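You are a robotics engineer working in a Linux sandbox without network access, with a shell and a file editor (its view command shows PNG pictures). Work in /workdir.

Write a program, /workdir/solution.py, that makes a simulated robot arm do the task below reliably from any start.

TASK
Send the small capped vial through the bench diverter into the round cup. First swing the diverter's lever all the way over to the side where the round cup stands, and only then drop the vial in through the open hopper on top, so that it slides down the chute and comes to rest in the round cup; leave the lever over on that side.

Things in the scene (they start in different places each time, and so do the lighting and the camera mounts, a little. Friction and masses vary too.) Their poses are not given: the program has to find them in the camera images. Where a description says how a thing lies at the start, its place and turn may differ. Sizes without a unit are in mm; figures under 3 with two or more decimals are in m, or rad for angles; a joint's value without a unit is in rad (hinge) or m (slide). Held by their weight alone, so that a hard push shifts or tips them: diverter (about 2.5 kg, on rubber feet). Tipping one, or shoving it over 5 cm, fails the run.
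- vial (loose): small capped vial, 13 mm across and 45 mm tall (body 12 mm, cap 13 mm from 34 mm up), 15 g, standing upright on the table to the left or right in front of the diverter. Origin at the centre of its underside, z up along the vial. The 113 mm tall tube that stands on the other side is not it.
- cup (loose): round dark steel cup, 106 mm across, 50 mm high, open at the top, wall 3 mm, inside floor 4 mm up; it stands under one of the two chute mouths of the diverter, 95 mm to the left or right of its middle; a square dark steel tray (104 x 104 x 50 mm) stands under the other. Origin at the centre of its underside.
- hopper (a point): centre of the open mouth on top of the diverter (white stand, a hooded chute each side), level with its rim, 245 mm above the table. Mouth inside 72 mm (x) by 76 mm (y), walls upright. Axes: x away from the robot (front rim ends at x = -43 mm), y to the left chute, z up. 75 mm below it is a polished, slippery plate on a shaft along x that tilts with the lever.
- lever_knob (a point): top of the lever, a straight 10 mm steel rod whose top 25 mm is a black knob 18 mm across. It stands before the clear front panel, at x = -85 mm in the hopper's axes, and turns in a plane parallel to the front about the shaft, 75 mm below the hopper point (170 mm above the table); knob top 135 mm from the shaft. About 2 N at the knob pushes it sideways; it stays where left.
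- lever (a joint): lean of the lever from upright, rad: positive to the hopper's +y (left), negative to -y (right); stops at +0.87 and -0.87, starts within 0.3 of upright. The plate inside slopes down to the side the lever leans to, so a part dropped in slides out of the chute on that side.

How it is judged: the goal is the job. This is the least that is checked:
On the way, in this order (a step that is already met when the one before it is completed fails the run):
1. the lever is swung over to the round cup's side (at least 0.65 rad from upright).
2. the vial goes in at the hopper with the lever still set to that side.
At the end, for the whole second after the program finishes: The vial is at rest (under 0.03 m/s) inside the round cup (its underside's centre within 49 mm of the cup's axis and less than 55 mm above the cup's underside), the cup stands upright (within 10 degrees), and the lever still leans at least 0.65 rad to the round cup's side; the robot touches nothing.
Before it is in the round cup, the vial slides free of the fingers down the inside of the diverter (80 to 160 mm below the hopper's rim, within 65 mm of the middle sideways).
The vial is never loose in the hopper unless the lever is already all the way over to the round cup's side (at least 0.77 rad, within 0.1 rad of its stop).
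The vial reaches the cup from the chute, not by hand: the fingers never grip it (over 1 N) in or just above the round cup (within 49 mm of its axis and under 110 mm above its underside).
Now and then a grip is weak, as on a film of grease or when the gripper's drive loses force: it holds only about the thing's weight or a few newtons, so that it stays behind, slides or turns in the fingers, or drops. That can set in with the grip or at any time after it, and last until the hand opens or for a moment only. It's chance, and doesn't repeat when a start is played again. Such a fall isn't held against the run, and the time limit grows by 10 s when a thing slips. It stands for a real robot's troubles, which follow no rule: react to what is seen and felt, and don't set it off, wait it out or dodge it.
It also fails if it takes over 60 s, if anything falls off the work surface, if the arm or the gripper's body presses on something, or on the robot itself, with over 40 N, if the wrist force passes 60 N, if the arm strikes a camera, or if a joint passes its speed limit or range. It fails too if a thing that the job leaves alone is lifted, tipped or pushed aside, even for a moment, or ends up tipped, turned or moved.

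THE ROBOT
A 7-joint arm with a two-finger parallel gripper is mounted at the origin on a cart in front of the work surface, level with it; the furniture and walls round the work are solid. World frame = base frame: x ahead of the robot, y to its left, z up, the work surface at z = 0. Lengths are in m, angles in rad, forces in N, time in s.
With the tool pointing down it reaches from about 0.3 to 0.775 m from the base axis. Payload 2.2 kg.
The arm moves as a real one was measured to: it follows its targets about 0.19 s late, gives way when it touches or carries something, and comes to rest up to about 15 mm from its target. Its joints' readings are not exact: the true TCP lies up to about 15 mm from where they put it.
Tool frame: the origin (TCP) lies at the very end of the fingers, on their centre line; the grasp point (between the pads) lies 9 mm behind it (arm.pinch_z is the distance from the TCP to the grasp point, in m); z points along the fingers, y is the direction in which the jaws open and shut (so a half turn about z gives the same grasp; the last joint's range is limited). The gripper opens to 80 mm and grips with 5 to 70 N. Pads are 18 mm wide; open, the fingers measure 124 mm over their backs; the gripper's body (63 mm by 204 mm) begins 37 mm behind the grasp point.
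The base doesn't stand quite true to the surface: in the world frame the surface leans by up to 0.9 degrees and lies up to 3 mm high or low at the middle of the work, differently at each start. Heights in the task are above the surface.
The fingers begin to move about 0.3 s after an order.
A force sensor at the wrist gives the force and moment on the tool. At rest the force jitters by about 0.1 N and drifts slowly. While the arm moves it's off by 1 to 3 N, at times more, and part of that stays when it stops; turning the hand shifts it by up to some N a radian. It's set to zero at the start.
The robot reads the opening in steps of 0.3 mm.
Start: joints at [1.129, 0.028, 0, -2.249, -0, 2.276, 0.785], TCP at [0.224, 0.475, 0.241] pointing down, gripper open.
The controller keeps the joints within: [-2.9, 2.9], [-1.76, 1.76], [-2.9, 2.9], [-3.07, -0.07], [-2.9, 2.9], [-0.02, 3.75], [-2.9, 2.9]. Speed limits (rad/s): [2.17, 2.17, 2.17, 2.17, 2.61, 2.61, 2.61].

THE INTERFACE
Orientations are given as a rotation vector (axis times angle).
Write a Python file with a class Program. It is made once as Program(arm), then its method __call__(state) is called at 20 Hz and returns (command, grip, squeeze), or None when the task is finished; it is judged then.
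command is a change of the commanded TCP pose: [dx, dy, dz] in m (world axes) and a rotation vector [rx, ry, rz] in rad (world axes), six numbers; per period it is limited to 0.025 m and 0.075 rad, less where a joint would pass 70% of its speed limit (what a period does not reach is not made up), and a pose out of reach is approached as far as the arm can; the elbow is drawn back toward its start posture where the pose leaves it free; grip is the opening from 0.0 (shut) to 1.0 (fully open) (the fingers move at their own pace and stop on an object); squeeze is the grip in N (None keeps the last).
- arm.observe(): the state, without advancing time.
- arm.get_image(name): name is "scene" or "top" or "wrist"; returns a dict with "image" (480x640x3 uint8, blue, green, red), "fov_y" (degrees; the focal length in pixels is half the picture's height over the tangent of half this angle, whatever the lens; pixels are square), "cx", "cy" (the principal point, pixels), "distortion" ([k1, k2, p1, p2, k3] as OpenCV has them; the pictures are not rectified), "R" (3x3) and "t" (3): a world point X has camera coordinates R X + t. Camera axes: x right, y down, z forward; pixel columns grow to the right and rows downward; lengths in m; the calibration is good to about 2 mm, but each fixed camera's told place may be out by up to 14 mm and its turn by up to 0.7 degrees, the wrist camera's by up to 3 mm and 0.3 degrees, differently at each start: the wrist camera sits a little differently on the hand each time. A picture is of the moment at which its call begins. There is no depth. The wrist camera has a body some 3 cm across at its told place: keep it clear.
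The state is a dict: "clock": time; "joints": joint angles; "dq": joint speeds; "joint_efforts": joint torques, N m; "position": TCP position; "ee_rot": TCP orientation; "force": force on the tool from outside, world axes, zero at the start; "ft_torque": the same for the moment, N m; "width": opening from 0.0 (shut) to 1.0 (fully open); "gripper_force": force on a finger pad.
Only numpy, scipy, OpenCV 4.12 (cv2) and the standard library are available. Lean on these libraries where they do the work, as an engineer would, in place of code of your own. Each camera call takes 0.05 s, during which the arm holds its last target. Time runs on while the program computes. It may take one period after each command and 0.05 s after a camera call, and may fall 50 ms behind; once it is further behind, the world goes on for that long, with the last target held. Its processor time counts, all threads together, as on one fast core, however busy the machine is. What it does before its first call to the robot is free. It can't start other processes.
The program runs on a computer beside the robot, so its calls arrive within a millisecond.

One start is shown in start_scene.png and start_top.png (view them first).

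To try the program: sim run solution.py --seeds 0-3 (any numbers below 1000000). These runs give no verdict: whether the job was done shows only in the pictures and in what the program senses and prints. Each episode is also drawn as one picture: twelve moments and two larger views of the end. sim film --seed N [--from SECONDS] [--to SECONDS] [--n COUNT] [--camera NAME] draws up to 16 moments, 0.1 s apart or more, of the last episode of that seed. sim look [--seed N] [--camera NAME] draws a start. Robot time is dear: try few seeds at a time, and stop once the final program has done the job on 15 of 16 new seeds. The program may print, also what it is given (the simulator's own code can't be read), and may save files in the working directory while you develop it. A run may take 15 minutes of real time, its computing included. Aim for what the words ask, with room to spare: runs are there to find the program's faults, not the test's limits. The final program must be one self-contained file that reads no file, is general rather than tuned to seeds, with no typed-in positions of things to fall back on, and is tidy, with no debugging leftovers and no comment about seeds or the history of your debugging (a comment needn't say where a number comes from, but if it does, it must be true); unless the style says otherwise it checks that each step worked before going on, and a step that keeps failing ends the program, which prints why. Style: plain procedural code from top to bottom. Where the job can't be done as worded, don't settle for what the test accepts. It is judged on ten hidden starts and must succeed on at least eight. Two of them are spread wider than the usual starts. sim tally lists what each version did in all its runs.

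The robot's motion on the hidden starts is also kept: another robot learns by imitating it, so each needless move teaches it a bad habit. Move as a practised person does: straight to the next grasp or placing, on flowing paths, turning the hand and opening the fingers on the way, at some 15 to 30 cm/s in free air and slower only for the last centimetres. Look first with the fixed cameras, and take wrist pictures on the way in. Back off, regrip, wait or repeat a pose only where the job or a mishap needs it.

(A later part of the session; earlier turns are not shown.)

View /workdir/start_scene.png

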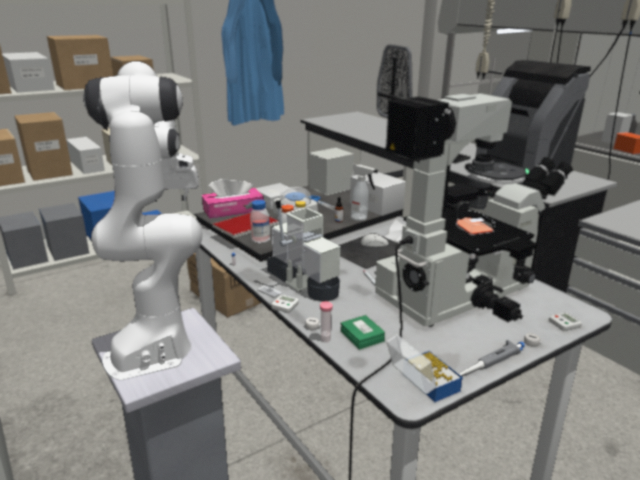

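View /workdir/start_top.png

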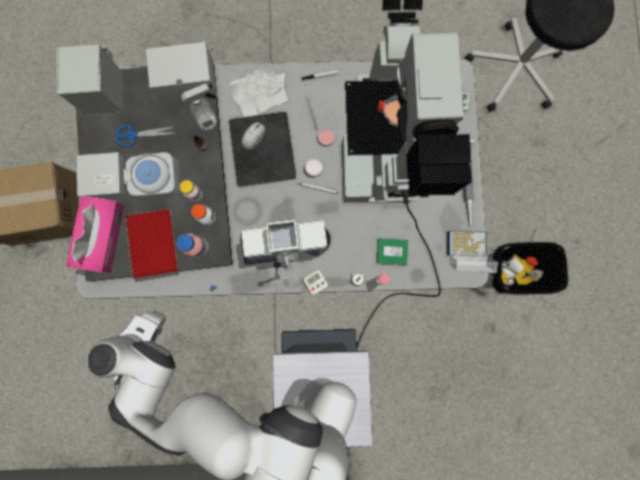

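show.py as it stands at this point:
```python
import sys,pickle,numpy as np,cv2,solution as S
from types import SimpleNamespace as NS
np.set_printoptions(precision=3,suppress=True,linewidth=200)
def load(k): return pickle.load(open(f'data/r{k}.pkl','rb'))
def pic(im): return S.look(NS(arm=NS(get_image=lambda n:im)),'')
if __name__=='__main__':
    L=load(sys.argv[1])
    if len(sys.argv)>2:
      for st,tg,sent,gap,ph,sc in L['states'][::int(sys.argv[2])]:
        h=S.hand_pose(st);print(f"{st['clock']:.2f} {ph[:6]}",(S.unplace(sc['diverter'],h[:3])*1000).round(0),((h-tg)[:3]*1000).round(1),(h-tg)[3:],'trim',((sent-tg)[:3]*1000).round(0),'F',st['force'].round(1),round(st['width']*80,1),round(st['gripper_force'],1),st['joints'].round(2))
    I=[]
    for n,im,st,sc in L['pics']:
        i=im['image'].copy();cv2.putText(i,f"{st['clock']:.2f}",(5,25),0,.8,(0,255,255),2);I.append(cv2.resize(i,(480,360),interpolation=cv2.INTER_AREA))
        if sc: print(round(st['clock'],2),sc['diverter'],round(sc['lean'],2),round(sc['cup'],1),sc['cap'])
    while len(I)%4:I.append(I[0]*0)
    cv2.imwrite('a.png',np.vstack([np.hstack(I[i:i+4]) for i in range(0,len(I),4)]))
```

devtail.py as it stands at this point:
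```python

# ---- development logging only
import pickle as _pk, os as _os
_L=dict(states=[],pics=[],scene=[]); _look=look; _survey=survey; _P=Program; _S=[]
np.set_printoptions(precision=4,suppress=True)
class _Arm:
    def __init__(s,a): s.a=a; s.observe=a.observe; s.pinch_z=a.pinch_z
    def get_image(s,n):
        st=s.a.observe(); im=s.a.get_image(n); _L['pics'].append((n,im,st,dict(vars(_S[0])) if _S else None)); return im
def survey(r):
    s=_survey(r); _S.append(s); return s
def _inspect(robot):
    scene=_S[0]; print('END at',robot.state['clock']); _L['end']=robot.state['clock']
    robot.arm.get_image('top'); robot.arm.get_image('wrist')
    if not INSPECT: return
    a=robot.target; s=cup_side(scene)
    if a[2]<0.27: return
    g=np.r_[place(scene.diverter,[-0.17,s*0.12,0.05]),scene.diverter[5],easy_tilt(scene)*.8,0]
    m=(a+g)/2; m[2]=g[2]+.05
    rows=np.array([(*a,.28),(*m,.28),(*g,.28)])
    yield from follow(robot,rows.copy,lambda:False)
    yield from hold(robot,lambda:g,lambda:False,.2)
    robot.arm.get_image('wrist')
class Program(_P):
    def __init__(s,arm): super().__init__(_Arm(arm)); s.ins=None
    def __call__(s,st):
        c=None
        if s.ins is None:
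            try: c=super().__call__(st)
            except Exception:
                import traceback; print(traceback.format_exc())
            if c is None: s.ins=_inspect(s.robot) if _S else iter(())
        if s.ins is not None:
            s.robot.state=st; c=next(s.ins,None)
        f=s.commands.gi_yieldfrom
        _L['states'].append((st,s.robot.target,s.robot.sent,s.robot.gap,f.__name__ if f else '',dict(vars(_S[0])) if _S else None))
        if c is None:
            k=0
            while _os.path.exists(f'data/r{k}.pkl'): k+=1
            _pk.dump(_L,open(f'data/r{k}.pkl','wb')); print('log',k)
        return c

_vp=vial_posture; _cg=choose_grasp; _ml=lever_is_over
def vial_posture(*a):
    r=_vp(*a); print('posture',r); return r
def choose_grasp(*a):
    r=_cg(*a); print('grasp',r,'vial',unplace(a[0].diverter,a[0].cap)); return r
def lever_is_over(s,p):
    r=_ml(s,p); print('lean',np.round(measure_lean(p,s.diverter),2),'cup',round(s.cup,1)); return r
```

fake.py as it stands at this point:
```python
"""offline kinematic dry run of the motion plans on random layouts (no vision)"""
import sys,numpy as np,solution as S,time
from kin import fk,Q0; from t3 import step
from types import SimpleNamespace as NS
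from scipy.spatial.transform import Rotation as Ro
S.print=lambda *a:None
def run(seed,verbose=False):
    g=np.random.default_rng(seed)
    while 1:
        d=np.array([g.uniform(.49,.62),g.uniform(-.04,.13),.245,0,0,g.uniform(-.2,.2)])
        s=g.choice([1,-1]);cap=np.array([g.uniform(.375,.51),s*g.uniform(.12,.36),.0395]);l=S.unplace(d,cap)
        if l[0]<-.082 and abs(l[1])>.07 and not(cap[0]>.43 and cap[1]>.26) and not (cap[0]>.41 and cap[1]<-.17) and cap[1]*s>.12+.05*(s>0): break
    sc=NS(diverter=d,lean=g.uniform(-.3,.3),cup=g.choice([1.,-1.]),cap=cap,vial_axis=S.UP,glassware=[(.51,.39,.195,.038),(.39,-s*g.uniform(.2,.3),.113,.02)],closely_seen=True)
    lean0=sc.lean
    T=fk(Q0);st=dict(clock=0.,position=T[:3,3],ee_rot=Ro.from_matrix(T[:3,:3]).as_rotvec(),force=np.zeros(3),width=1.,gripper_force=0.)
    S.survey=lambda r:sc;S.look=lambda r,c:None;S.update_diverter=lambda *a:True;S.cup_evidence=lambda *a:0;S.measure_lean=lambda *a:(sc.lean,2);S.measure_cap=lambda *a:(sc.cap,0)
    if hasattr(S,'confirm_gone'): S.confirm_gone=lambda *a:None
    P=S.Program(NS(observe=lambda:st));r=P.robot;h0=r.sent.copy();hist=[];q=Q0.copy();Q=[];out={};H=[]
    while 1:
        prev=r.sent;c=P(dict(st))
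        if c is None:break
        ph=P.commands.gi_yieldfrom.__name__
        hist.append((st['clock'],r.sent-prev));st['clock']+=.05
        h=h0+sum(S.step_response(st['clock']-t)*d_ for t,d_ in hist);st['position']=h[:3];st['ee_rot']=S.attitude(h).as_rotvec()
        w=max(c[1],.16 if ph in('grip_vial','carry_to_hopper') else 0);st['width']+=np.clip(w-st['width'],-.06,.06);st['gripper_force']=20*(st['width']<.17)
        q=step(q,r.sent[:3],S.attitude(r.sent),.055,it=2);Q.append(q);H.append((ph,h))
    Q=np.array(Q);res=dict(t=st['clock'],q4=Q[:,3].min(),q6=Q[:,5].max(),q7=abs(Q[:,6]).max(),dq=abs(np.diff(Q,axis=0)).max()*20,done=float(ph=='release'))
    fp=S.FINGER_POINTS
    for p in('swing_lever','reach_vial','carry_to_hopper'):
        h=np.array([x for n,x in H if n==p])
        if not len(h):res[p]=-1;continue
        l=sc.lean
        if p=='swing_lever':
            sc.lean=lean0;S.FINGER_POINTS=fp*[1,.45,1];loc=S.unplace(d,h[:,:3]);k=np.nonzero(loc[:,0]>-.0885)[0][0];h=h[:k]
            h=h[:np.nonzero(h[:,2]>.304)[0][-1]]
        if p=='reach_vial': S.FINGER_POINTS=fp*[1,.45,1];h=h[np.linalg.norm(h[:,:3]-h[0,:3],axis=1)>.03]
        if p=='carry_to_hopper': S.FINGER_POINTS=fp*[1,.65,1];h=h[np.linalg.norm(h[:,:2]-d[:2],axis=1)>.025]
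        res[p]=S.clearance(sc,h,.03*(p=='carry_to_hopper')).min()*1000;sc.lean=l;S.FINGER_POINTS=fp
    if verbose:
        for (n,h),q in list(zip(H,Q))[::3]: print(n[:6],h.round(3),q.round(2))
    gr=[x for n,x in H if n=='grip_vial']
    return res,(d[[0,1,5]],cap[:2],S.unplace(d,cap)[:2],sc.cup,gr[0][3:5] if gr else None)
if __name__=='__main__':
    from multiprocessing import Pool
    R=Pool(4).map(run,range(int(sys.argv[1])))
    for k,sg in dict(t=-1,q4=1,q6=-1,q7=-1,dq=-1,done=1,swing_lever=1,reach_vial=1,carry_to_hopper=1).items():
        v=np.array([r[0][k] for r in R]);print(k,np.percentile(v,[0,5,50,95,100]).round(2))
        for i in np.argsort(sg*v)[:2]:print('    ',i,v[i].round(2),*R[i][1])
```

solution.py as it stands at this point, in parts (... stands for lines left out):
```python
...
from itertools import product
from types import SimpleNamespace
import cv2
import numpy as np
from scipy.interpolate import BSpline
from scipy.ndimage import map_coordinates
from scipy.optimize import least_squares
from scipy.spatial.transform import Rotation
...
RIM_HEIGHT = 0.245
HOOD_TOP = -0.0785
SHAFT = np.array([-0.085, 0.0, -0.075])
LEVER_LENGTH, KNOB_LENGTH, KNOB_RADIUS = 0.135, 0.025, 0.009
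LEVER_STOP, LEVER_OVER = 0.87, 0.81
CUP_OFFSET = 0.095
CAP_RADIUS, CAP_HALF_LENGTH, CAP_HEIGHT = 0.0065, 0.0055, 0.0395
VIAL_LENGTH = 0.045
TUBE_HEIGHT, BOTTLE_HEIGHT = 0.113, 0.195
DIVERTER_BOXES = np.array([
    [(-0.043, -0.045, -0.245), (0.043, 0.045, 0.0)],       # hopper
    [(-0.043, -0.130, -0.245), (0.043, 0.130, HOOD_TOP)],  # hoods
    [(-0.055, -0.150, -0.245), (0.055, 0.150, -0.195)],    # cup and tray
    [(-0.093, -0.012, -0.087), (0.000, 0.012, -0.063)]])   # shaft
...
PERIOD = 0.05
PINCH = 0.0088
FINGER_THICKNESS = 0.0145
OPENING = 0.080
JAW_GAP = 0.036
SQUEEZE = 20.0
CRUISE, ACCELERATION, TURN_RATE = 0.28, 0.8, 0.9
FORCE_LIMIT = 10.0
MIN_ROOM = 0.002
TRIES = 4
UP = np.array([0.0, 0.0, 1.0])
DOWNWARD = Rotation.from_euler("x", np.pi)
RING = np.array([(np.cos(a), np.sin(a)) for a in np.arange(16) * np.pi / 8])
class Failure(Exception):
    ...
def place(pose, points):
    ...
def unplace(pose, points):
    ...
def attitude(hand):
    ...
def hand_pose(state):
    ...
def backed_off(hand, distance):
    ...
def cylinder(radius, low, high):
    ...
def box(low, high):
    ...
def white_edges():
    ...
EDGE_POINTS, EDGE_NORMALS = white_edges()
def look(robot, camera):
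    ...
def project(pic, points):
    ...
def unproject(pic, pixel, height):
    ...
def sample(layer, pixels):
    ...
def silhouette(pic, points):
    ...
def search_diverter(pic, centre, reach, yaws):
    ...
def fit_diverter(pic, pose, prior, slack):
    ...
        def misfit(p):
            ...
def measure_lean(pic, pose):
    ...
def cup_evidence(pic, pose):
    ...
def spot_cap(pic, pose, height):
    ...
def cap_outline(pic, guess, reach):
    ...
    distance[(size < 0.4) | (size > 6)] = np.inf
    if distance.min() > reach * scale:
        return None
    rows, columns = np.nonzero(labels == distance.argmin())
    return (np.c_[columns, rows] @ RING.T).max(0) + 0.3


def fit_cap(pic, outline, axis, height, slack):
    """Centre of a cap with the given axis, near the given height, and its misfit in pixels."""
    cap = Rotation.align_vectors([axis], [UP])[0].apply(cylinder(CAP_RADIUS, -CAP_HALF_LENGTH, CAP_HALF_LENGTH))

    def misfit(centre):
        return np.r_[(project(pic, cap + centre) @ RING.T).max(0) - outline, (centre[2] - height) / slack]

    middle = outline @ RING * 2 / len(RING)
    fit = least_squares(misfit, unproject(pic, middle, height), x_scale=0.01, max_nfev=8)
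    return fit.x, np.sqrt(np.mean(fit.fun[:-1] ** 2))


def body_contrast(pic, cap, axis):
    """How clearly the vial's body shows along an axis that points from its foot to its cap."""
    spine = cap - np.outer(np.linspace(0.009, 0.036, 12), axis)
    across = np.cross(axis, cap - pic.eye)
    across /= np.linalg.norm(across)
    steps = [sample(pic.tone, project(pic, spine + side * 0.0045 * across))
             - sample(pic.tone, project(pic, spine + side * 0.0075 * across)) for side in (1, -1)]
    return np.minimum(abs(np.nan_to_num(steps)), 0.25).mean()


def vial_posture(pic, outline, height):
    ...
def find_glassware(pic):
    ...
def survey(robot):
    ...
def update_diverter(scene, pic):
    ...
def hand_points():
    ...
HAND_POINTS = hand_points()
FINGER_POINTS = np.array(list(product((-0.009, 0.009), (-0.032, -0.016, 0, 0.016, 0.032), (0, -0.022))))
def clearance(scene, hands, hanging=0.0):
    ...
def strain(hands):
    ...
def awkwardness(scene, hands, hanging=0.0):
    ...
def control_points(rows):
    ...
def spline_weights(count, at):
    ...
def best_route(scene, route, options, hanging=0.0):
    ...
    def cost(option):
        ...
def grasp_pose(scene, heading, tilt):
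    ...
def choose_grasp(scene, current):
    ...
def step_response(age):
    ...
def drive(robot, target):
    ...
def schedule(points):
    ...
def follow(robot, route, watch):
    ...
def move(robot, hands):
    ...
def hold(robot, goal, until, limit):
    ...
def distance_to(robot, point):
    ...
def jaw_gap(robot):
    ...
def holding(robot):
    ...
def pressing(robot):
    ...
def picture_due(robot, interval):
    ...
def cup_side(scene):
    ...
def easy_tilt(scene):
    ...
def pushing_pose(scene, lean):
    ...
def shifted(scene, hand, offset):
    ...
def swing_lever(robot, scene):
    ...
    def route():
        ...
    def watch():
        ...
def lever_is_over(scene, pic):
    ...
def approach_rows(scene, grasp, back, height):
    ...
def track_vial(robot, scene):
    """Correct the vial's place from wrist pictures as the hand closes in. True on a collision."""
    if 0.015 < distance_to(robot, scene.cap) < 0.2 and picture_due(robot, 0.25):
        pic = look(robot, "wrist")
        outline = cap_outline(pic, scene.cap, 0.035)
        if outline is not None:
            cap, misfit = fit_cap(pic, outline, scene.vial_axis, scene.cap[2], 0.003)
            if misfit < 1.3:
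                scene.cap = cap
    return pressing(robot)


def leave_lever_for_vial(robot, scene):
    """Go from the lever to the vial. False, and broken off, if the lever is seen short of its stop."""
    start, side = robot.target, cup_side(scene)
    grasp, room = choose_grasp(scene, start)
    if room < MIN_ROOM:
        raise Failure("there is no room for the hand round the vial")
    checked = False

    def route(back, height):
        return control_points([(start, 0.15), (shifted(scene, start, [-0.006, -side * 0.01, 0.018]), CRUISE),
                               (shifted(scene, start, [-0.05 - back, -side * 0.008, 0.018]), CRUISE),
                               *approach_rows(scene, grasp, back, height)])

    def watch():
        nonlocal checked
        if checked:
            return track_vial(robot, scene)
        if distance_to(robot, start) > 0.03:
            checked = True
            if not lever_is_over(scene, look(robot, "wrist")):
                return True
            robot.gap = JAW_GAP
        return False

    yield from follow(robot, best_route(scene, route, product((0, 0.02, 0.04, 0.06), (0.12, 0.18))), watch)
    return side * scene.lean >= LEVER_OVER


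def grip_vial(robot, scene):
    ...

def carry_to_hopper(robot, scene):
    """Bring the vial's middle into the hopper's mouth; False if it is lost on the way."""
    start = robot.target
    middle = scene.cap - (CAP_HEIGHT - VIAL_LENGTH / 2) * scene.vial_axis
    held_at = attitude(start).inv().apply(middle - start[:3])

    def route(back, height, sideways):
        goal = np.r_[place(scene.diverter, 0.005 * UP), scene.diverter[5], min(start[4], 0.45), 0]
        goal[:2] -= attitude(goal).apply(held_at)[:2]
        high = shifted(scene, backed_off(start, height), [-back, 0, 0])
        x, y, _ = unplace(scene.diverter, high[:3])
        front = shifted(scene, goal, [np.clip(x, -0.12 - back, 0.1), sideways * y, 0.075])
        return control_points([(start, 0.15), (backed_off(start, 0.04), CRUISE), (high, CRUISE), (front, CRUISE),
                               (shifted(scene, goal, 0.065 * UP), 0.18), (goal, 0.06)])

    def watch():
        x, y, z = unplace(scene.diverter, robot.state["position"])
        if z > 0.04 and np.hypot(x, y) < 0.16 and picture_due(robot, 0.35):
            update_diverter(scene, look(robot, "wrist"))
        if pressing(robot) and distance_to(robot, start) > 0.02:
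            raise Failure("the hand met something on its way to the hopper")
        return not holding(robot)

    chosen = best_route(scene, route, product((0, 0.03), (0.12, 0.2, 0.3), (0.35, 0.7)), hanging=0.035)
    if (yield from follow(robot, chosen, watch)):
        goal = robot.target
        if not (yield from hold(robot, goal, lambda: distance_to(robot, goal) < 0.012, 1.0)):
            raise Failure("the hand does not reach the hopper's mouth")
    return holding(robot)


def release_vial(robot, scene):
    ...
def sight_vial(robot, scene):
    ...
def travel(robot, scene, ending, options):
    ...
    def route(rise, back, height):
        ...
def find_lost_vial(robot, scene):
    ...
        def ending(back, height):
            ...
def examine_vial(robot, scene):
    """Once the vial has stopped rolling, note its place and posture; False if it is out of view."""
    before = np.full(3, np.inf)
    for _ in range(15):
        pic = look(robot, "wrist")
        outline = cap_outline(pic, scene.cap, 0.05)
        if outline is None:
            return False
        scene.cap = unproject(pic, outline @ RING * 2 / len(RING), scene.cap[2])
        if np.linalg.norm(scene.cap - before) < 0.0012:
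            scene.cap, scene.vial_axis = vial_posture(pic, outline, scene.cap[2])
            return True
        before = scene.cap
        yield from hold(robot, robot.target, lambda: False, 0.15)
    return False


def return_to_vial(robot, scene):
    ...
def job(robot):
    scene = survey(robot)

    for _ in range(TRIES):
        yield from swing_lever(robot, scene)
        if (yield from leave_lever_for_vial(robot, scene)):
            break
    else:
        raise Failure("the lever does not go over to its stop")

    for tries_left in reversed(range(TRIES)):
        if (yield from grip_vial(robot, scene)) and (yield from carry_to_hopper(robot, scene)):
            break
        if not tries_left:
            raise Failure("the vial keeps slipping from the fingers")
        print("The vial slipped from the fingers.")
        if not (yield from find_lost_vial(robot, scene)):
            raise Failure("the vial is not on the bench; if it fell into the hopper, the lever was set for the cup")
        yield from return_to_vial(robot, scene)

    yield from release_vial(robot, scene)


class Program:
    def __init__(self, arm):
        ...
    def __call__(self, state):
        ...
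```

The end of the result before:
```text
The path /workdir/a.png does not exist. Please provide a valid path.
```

```bash
cd /workdir; sed -i 's/hold(robot,lambda:g,/hold(robot,g,/' devtail.py; cat > t7.py <<'E'
from show import *
L=load(1);o=[]
for i in (7,8,9,12):
    n,im,st,sc=L['pics'][i];p=pic(im);ol=S.cap_outline(p,sc['cap'] if i!=9 else np.array([.39,.22,.02]),.05);u,v=(ol@S.RING/8).astype(int)
    print(sc['cap'],sc['diverter'],S.fit_cap(p,ol,S.UP if i<9 else np.array([-1.,0,0]),.02,1),p.eye)
    a=im['image'][v-45:v+25,u-25:u+25];b=np.clip(p.blue[v-45:v+25,u-25:u+25]*400+50,0,255).astype('uint8');b=cv2.cvtColor(b,8);b[p.blue[v-45:v+25,u-25:u+25]>.2,2]=0
    o.append(cv2.resize(np.vstack([a,b]),None,fx=8,fy=8,interpolation=0))
    print(p.blue[v,u-20:u+20].round(2))
cv2.imwrite('a.png',np.hstack(o))
E
python3 t7.py
```

View /workdir/a.png

```text
[0.481 0.243 0.036] [ 0.581 -0.004  0.25  -0.024  0.005 -0.116] (array([0.481, 0.243, 0.03 ]), np.float64(0.25893903729544526)) [0.478 0.22  0.232]
[-0.04 -0.05 -0.05 -0.05 -0.05 -0.04 -0.04 -0.04  0.03  0.24  0.38  0.4   0.41  0.41  0.42  0.42  0.41  0.41  0.4   0.39  0.4   0.4   0.4   0.41  0.42  0.41  0.41  0.42  0.42  0.42  0.39  0.3   0.14
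  0.   -0.04 -0.04 -0.04 -0.04 -0.04 -0.04]
[0.481 0.243 0.034] [ 0.581 -0.004  0.25  -0.024  0.005 -0.116] (array([0.479, 0.242, 0.033]), np.float64(0.4654564766755519)) [0.503 0.234 0.185]
[-0.05 -0.05 -0.04 -0.04 -0.02  0.09  0.32  0.4   0.41  0.41  0.42  0.42  0.41  0.41  0.4   0.4   0.4   0.4   0.4   0.41  0.4   0.4   0.4   0.4   0.4   0.39  0.4   0.4   0.41  0.41  0.41  0.41  0.41
  0.41  0.39  0.34  0.18  0.01 -0.03 -0.04]
[0.479 0.242 0.033] [ 0.581 -0.004  0.25  -0.024  0.005 -0.116] (array([ 0.386,  0.227, -0.043]), np.float64(0.47785383093213163)) [0.46  0.176 0.341]
[-0.05 -0.05 -0.05 -0.05 -0.05 -0.05 -0.05 -0.05 -0.05 -0.05 -0.05 -0.05 -0.05 -0.03  0.09  0.32  0.43  0.44  0.42  0.42  0.43  0.44  0.44  0.43  0.42  0.42  0.4   0.3   0.05 -0.04 -0.05 -0.05 -0.05
 -0.05 -0.05 -0.05 -0.05 -0.05 -0.05 -0.05]
[0.4   0.222 0.025] [ 0.581 -0.004  0.25  -0.024  0.005 -0.116] (array([ 0.386,  0.22 , -0.016]), np.float64(0.7346440791972706)) [0.463 0.23  0.208]
[-0.04 -0.04 -0.05 -0.04 -0.04 -0.04 -0.04 -0.04 -0.04 -0.02  0.1   0.3   0.39  0.41  0.41  0.41  0.41  0.42  0.4   0.37  0.38  0.39  0.4   0.41  0.4   0.38  0.38  0.36  0.36  0.35  0.34  0.25  0.05
 -0.03 -0.04 -0.04 -0.04 -0.04 -0.05 -0.05]
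```

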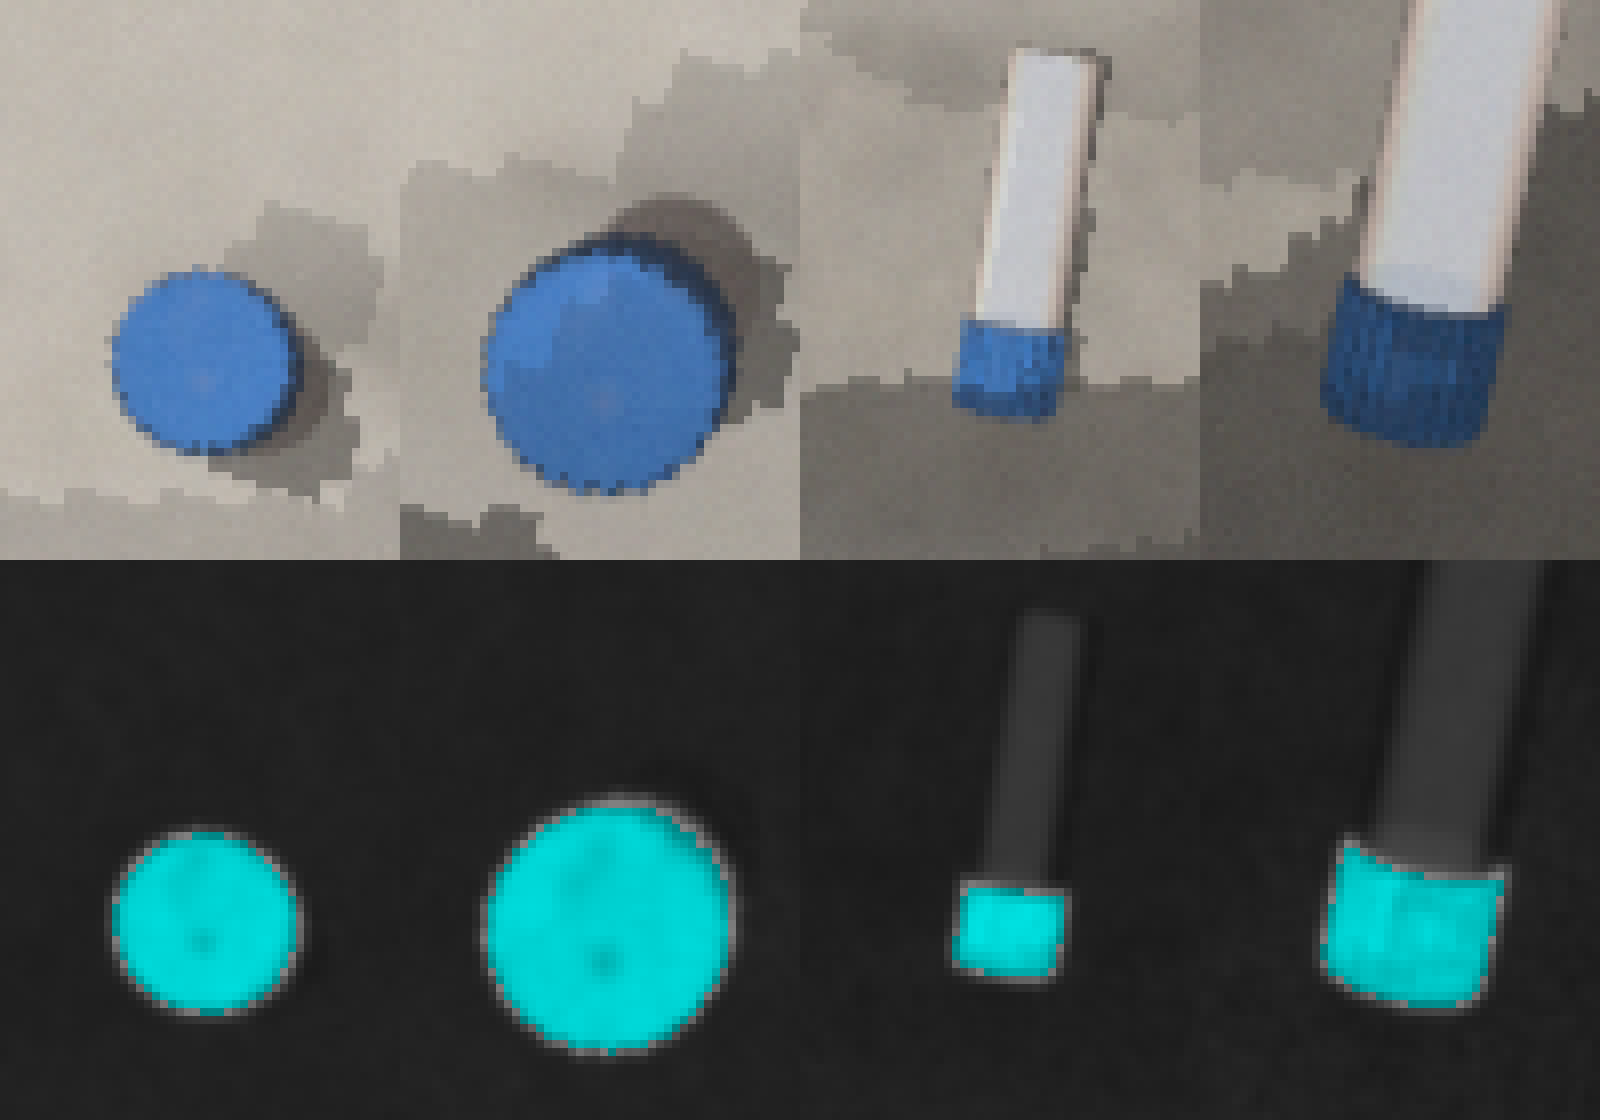

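```bash
cd /workdir; python3 - <<'E'
s=open('solution.py').read()
def rep(a,b,new):
    global s
    i=s.index(a);j=s.index(b,i) if b else len(s);s=s[:i]+new+s[j:]
rep('def fit_cap','def body_contrast','''def fit_cap(pic, outline, axis, height, slack):
    """Centre of a cap with the given axis, near the given height, and its misfit in pixels.

    The cap's length is left a little free, because the body hides some of it.
    """
    turn = Rotation.align_vectors([axis], [UP])[0].as_matrix()
    cap = cylinder(CAP_RADIUS, -CAP_HALF_LENGTH, CAP_HALF_LENGTH)

    def misfit(p):
        extent = (project(pic, cap * [1, 1, p[3]] @ turn.T + p[:3]) @ RING.T).max(0)
        return np.r_[extent - outline, (p[2] - height) / slack, (p[3] - 1) / 0.25]

    guess = np.r_[unproject(pic, outline_centre(outline), height), 1]
    fit = least_squares(misfit, guess, x_scale=[0.01, 0.01, 0.01, 1], max_nfev=6)
    return fit.x[:3], np.sqrt(np.mean(fit.fun[:-2] ** 2))


''')
s=s.replace('def fit_cap','''def outline_centre(outline):
    return outline @ RING * 2 / len(RING)


def fit_cap''').replace("outline @ RING * 2 / len(RING), scene","outline_centre(outline), scene")
s=s.replace('''            scene.cap, scene.vial_axis = vial_posture(pic, outline, scene.cap[2])
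''','''            scene.cap, scene.vial_axis = vial_posture(pic, outline, scene.cap[2])
            if not scene.vial_axis[2] and scene.cap[2] < scene.bench + 0.018:
                scene.cap = unproject(pic, project(pic, scene.cap), scene.bench + CAP_RADIUS)
''')
s=s.replace("scene.vial_axis, scene.cap[2], 0.003)","scene.vial_axis, scene.cap[2], 0.003 if scene.vial_axis[2] else 0.0005)")
s=s.replace('''        raise Failure("the lever does not go over to its stop")
''','''        raise Failure("the lever does not go over to its stop")
    scene.bench = scene.cap[2] - CAP_HEIGHT
''')
rep('    def route(back, height, sideways)','    def watch','''    def route(slant, height, sideways):
        goal = np.r_[place(scene.diverter, 0.005 * UP), scene.diverter[5], min(start[4], 0.45), 0]
        goal[:2] -= attitude(goal).apply(held_at)[:2]
        lift = np.r_[attitude(start).apply(-UP) * [slant, slant, 1], 0, 0, 0]
        high = start + height * lift
        x, y, _ = unplace(scene.diverter, high[:3])
        front = shifted(scene, goal, [np.clip(x, -0.12, 0.1), sideways * y, 0.075])
        return control_points([(start, 0.15), (start + 0.04 * lift, CRUISE), (high, CRUISE), (front, CRUISE),
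                               (shifted(scene, goal, 0.065 * UP), 0.18), (goal, 0.06)])

''')
s=s.replace("product((0, 0.03), (0.12, 0.2, 0.3), (0.35, 0.7)), hanging=0.035)","product((0, 0.6, 1.2), (0.12, 0.2, 0.28), (0.4, 0.75)), hanging=0.035)")
open('solution.py','w').write(s)
f=open('fake.py').read().replace("S.measure_cap=lambda *a:(sc.cap,0)","S.cap_outline=lambda *a:None;S.silhouette=lambda *a:np.zeros(1,bool)").replace("S.look=lambda r,c:None","S.look=lambda r,c:NS(blue=np.zeros(1))").replace("reach_vial","leave_lever_for_vial").replace("=='release'","=='release_vial'")
open('fake.py','w').write(f)
E
python3 t7.py | grep array; python3 -c "
from show import *;import time
L=load(1)
for i in (7,8,9,12):
    n,im,st,sc=L['pics'][i];p=pic(im);ol=S.cap_outline(p,sc['cap'] if i!=9 else np.array([.39,.22,.02]),.05);t=time.time();print(S.vial_posture(p,ol,.02),time.time()-t)
"; export OMP_NUM_THREADS=1 OPENBLAS_NUM_THREADS=1; python3 fake.py 200
```

```text
[0.481 0.243 0.036] [ 0.581 -0.004  0.25  -0.024  0.005 -0.116] (array([0.481, 0.243, 0.031]), np.float64(0.2507245392760983)) [0.478 0.22  0.232]
[0.481 0.243 0.034] [ 0.581 -0.004  0.25  -0.024  0.005 -0.116] (array([0.479, 0.242, 0.035]), np.float64(0.4027480295287905)) [0.503 0.234 0.185]
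[0.479 0.242 0.033] [ 0.581 -0.004  0.25  -0.024  0.005 -0.116] (array([ 0.39 ,  0.223, -0.019]), np.float64(0.387206750488175)) [0.46  0.176 0.341]
[0.4   0.222 0.025] [ 0.581 -0.004  0.25  -0.024  0.005 -0.116] (array([0.393, 0.221, 0.006]), np.float64(0.40048221337924084)) [0.463 0.23  0.208]
(array([0.481, 0.243, 0.031]), array([0., 0., 1.])) 0.06061148643493652
(array([0.479, 0.242, 0.035]), array([0., 0., 1.])) 0.05974769592285156
(array([ 0.393,  0.222, -0.005]), array([-0.985, -0.174, -0.   ])) 0.07348108291625977
(array([0.394, 0.221, 0.006]), array([-1., -0., -0.])) 0.07631230354309082
t [ 3.5   9.3  10.1  11.21 12.1 ]
     127 12.1 [ 0.6148  0.0984 -0.0928] [ 0.3814 -0.3402] [-0.1917 -0.4583] 1.0 [-0.15    0.0751]
     126 11.85 [0.5962 0.1199 0.0122] [ 0.3919 -0.3071] [-0.2095 -0.4245] 1.0 [-0.15    0.0751]
q4 [-3.02 -2.96 -2.82 -2.67 -2.59]
     70 -3.02 [ 0.517  -0.0395  0.1137] [ 0.4065 -0.1237] [-0.1193 -0.0711] -1.0 [-0.2997  0.3749]
     152 -3.01 [ 0.5025  0.0341 -0.0885] [0.3989 0.2064] [-0.1184  0.1625] 1.0 [0.15  0.375]
q6 [2.56 2.78 3.04 3.5  3.59]
     186 3.59 [ 0.5681  0.0893 -0.0024] [0.4189 0.335 ] [-0.1497  0.2453] 1.0 [0.5996 0.5249]
     101 3.59 [0.6127 0.0211 0.1139] [0.4147 0.3415] [-0.1602  0.3408] -1.0 [0.5999 0.525 ]
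q7 [0.79 0.88 1.12 1.53 1.89]
     146 1.89 [ 0.5046  0.083  -0.1664] [0.3849 0.3452] [-0.1615  0.2387] -1.0 [-0.3     0.0001]
     92 1.75 [ 0.5681 -0.0271 -0.0599] [0.3801 0.3258] [-0.2088  0.341 ] 1.0 [-0.15    0.0001]
dq [0.61 0.74 0.93 3.29 6.41]
     96 6.41 [0.5104 0.0549 0.0646] [ 0.4362 -0.1228] [-0.0855 -0.1725] -1.0 [-0.     0.375]
     63 4.82 [ 0.5628  0.1287 -0.1213] [ 0.4021 -0.1614] [-0.1245 -0.3074] -1.0 [-0.2999  0.3   ]
done [0. 1. 1. 1. 1.]
     47 0.0 [ 0.5864  0.0881 -0.0139] [0.5055 0.197 ] [-0.0824  0.1077] 1.0 None
     94 0.0 [0.5212 0.0941 0.0888] [0.4195 0.1829] [-0.0934  0.0975] 1.0 None
swing_lever [21.88 22.83 26.2  30.89 32.92]
     158 21.88 [ 0.5043  0.0466 -0.1759] [0.385  0.1707] [-0.1392  0.1013] -1.0 [-0.0001  0.3   ]
     183 21.89 [0.5349 0.119  0.1728] [ 0.3803 -0.2111] [-0.209  -0.2986] -1.0 [0.15   0.0001]
leave_lever_for_vial [-1.   13.81 27.49 29.48 30.84]
     47 -1.0 [ 0.5864  0.0881 -0.0139] [0.5055 0.197 ] [-0.0824  0.1077] 1.0 None
     94 -1.0 [0.5212 0.0941 0.0888] [0.4195 0.1829] [-0.0934  0.0975] 1.0 None
carry_to_hopper [-1.   11.44 28.64 36.06 37.59]
     47 -1.0 [ 0.5864  0.0881 -0.0139] [0.5055 0.197 ] [-0.0824  0.1077] 1.0 None
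     94 -1.0 [0.5212 0.0941 0.0888] [0.4195 0.1829] [-0.0934  0.0975] 1.0 None
```

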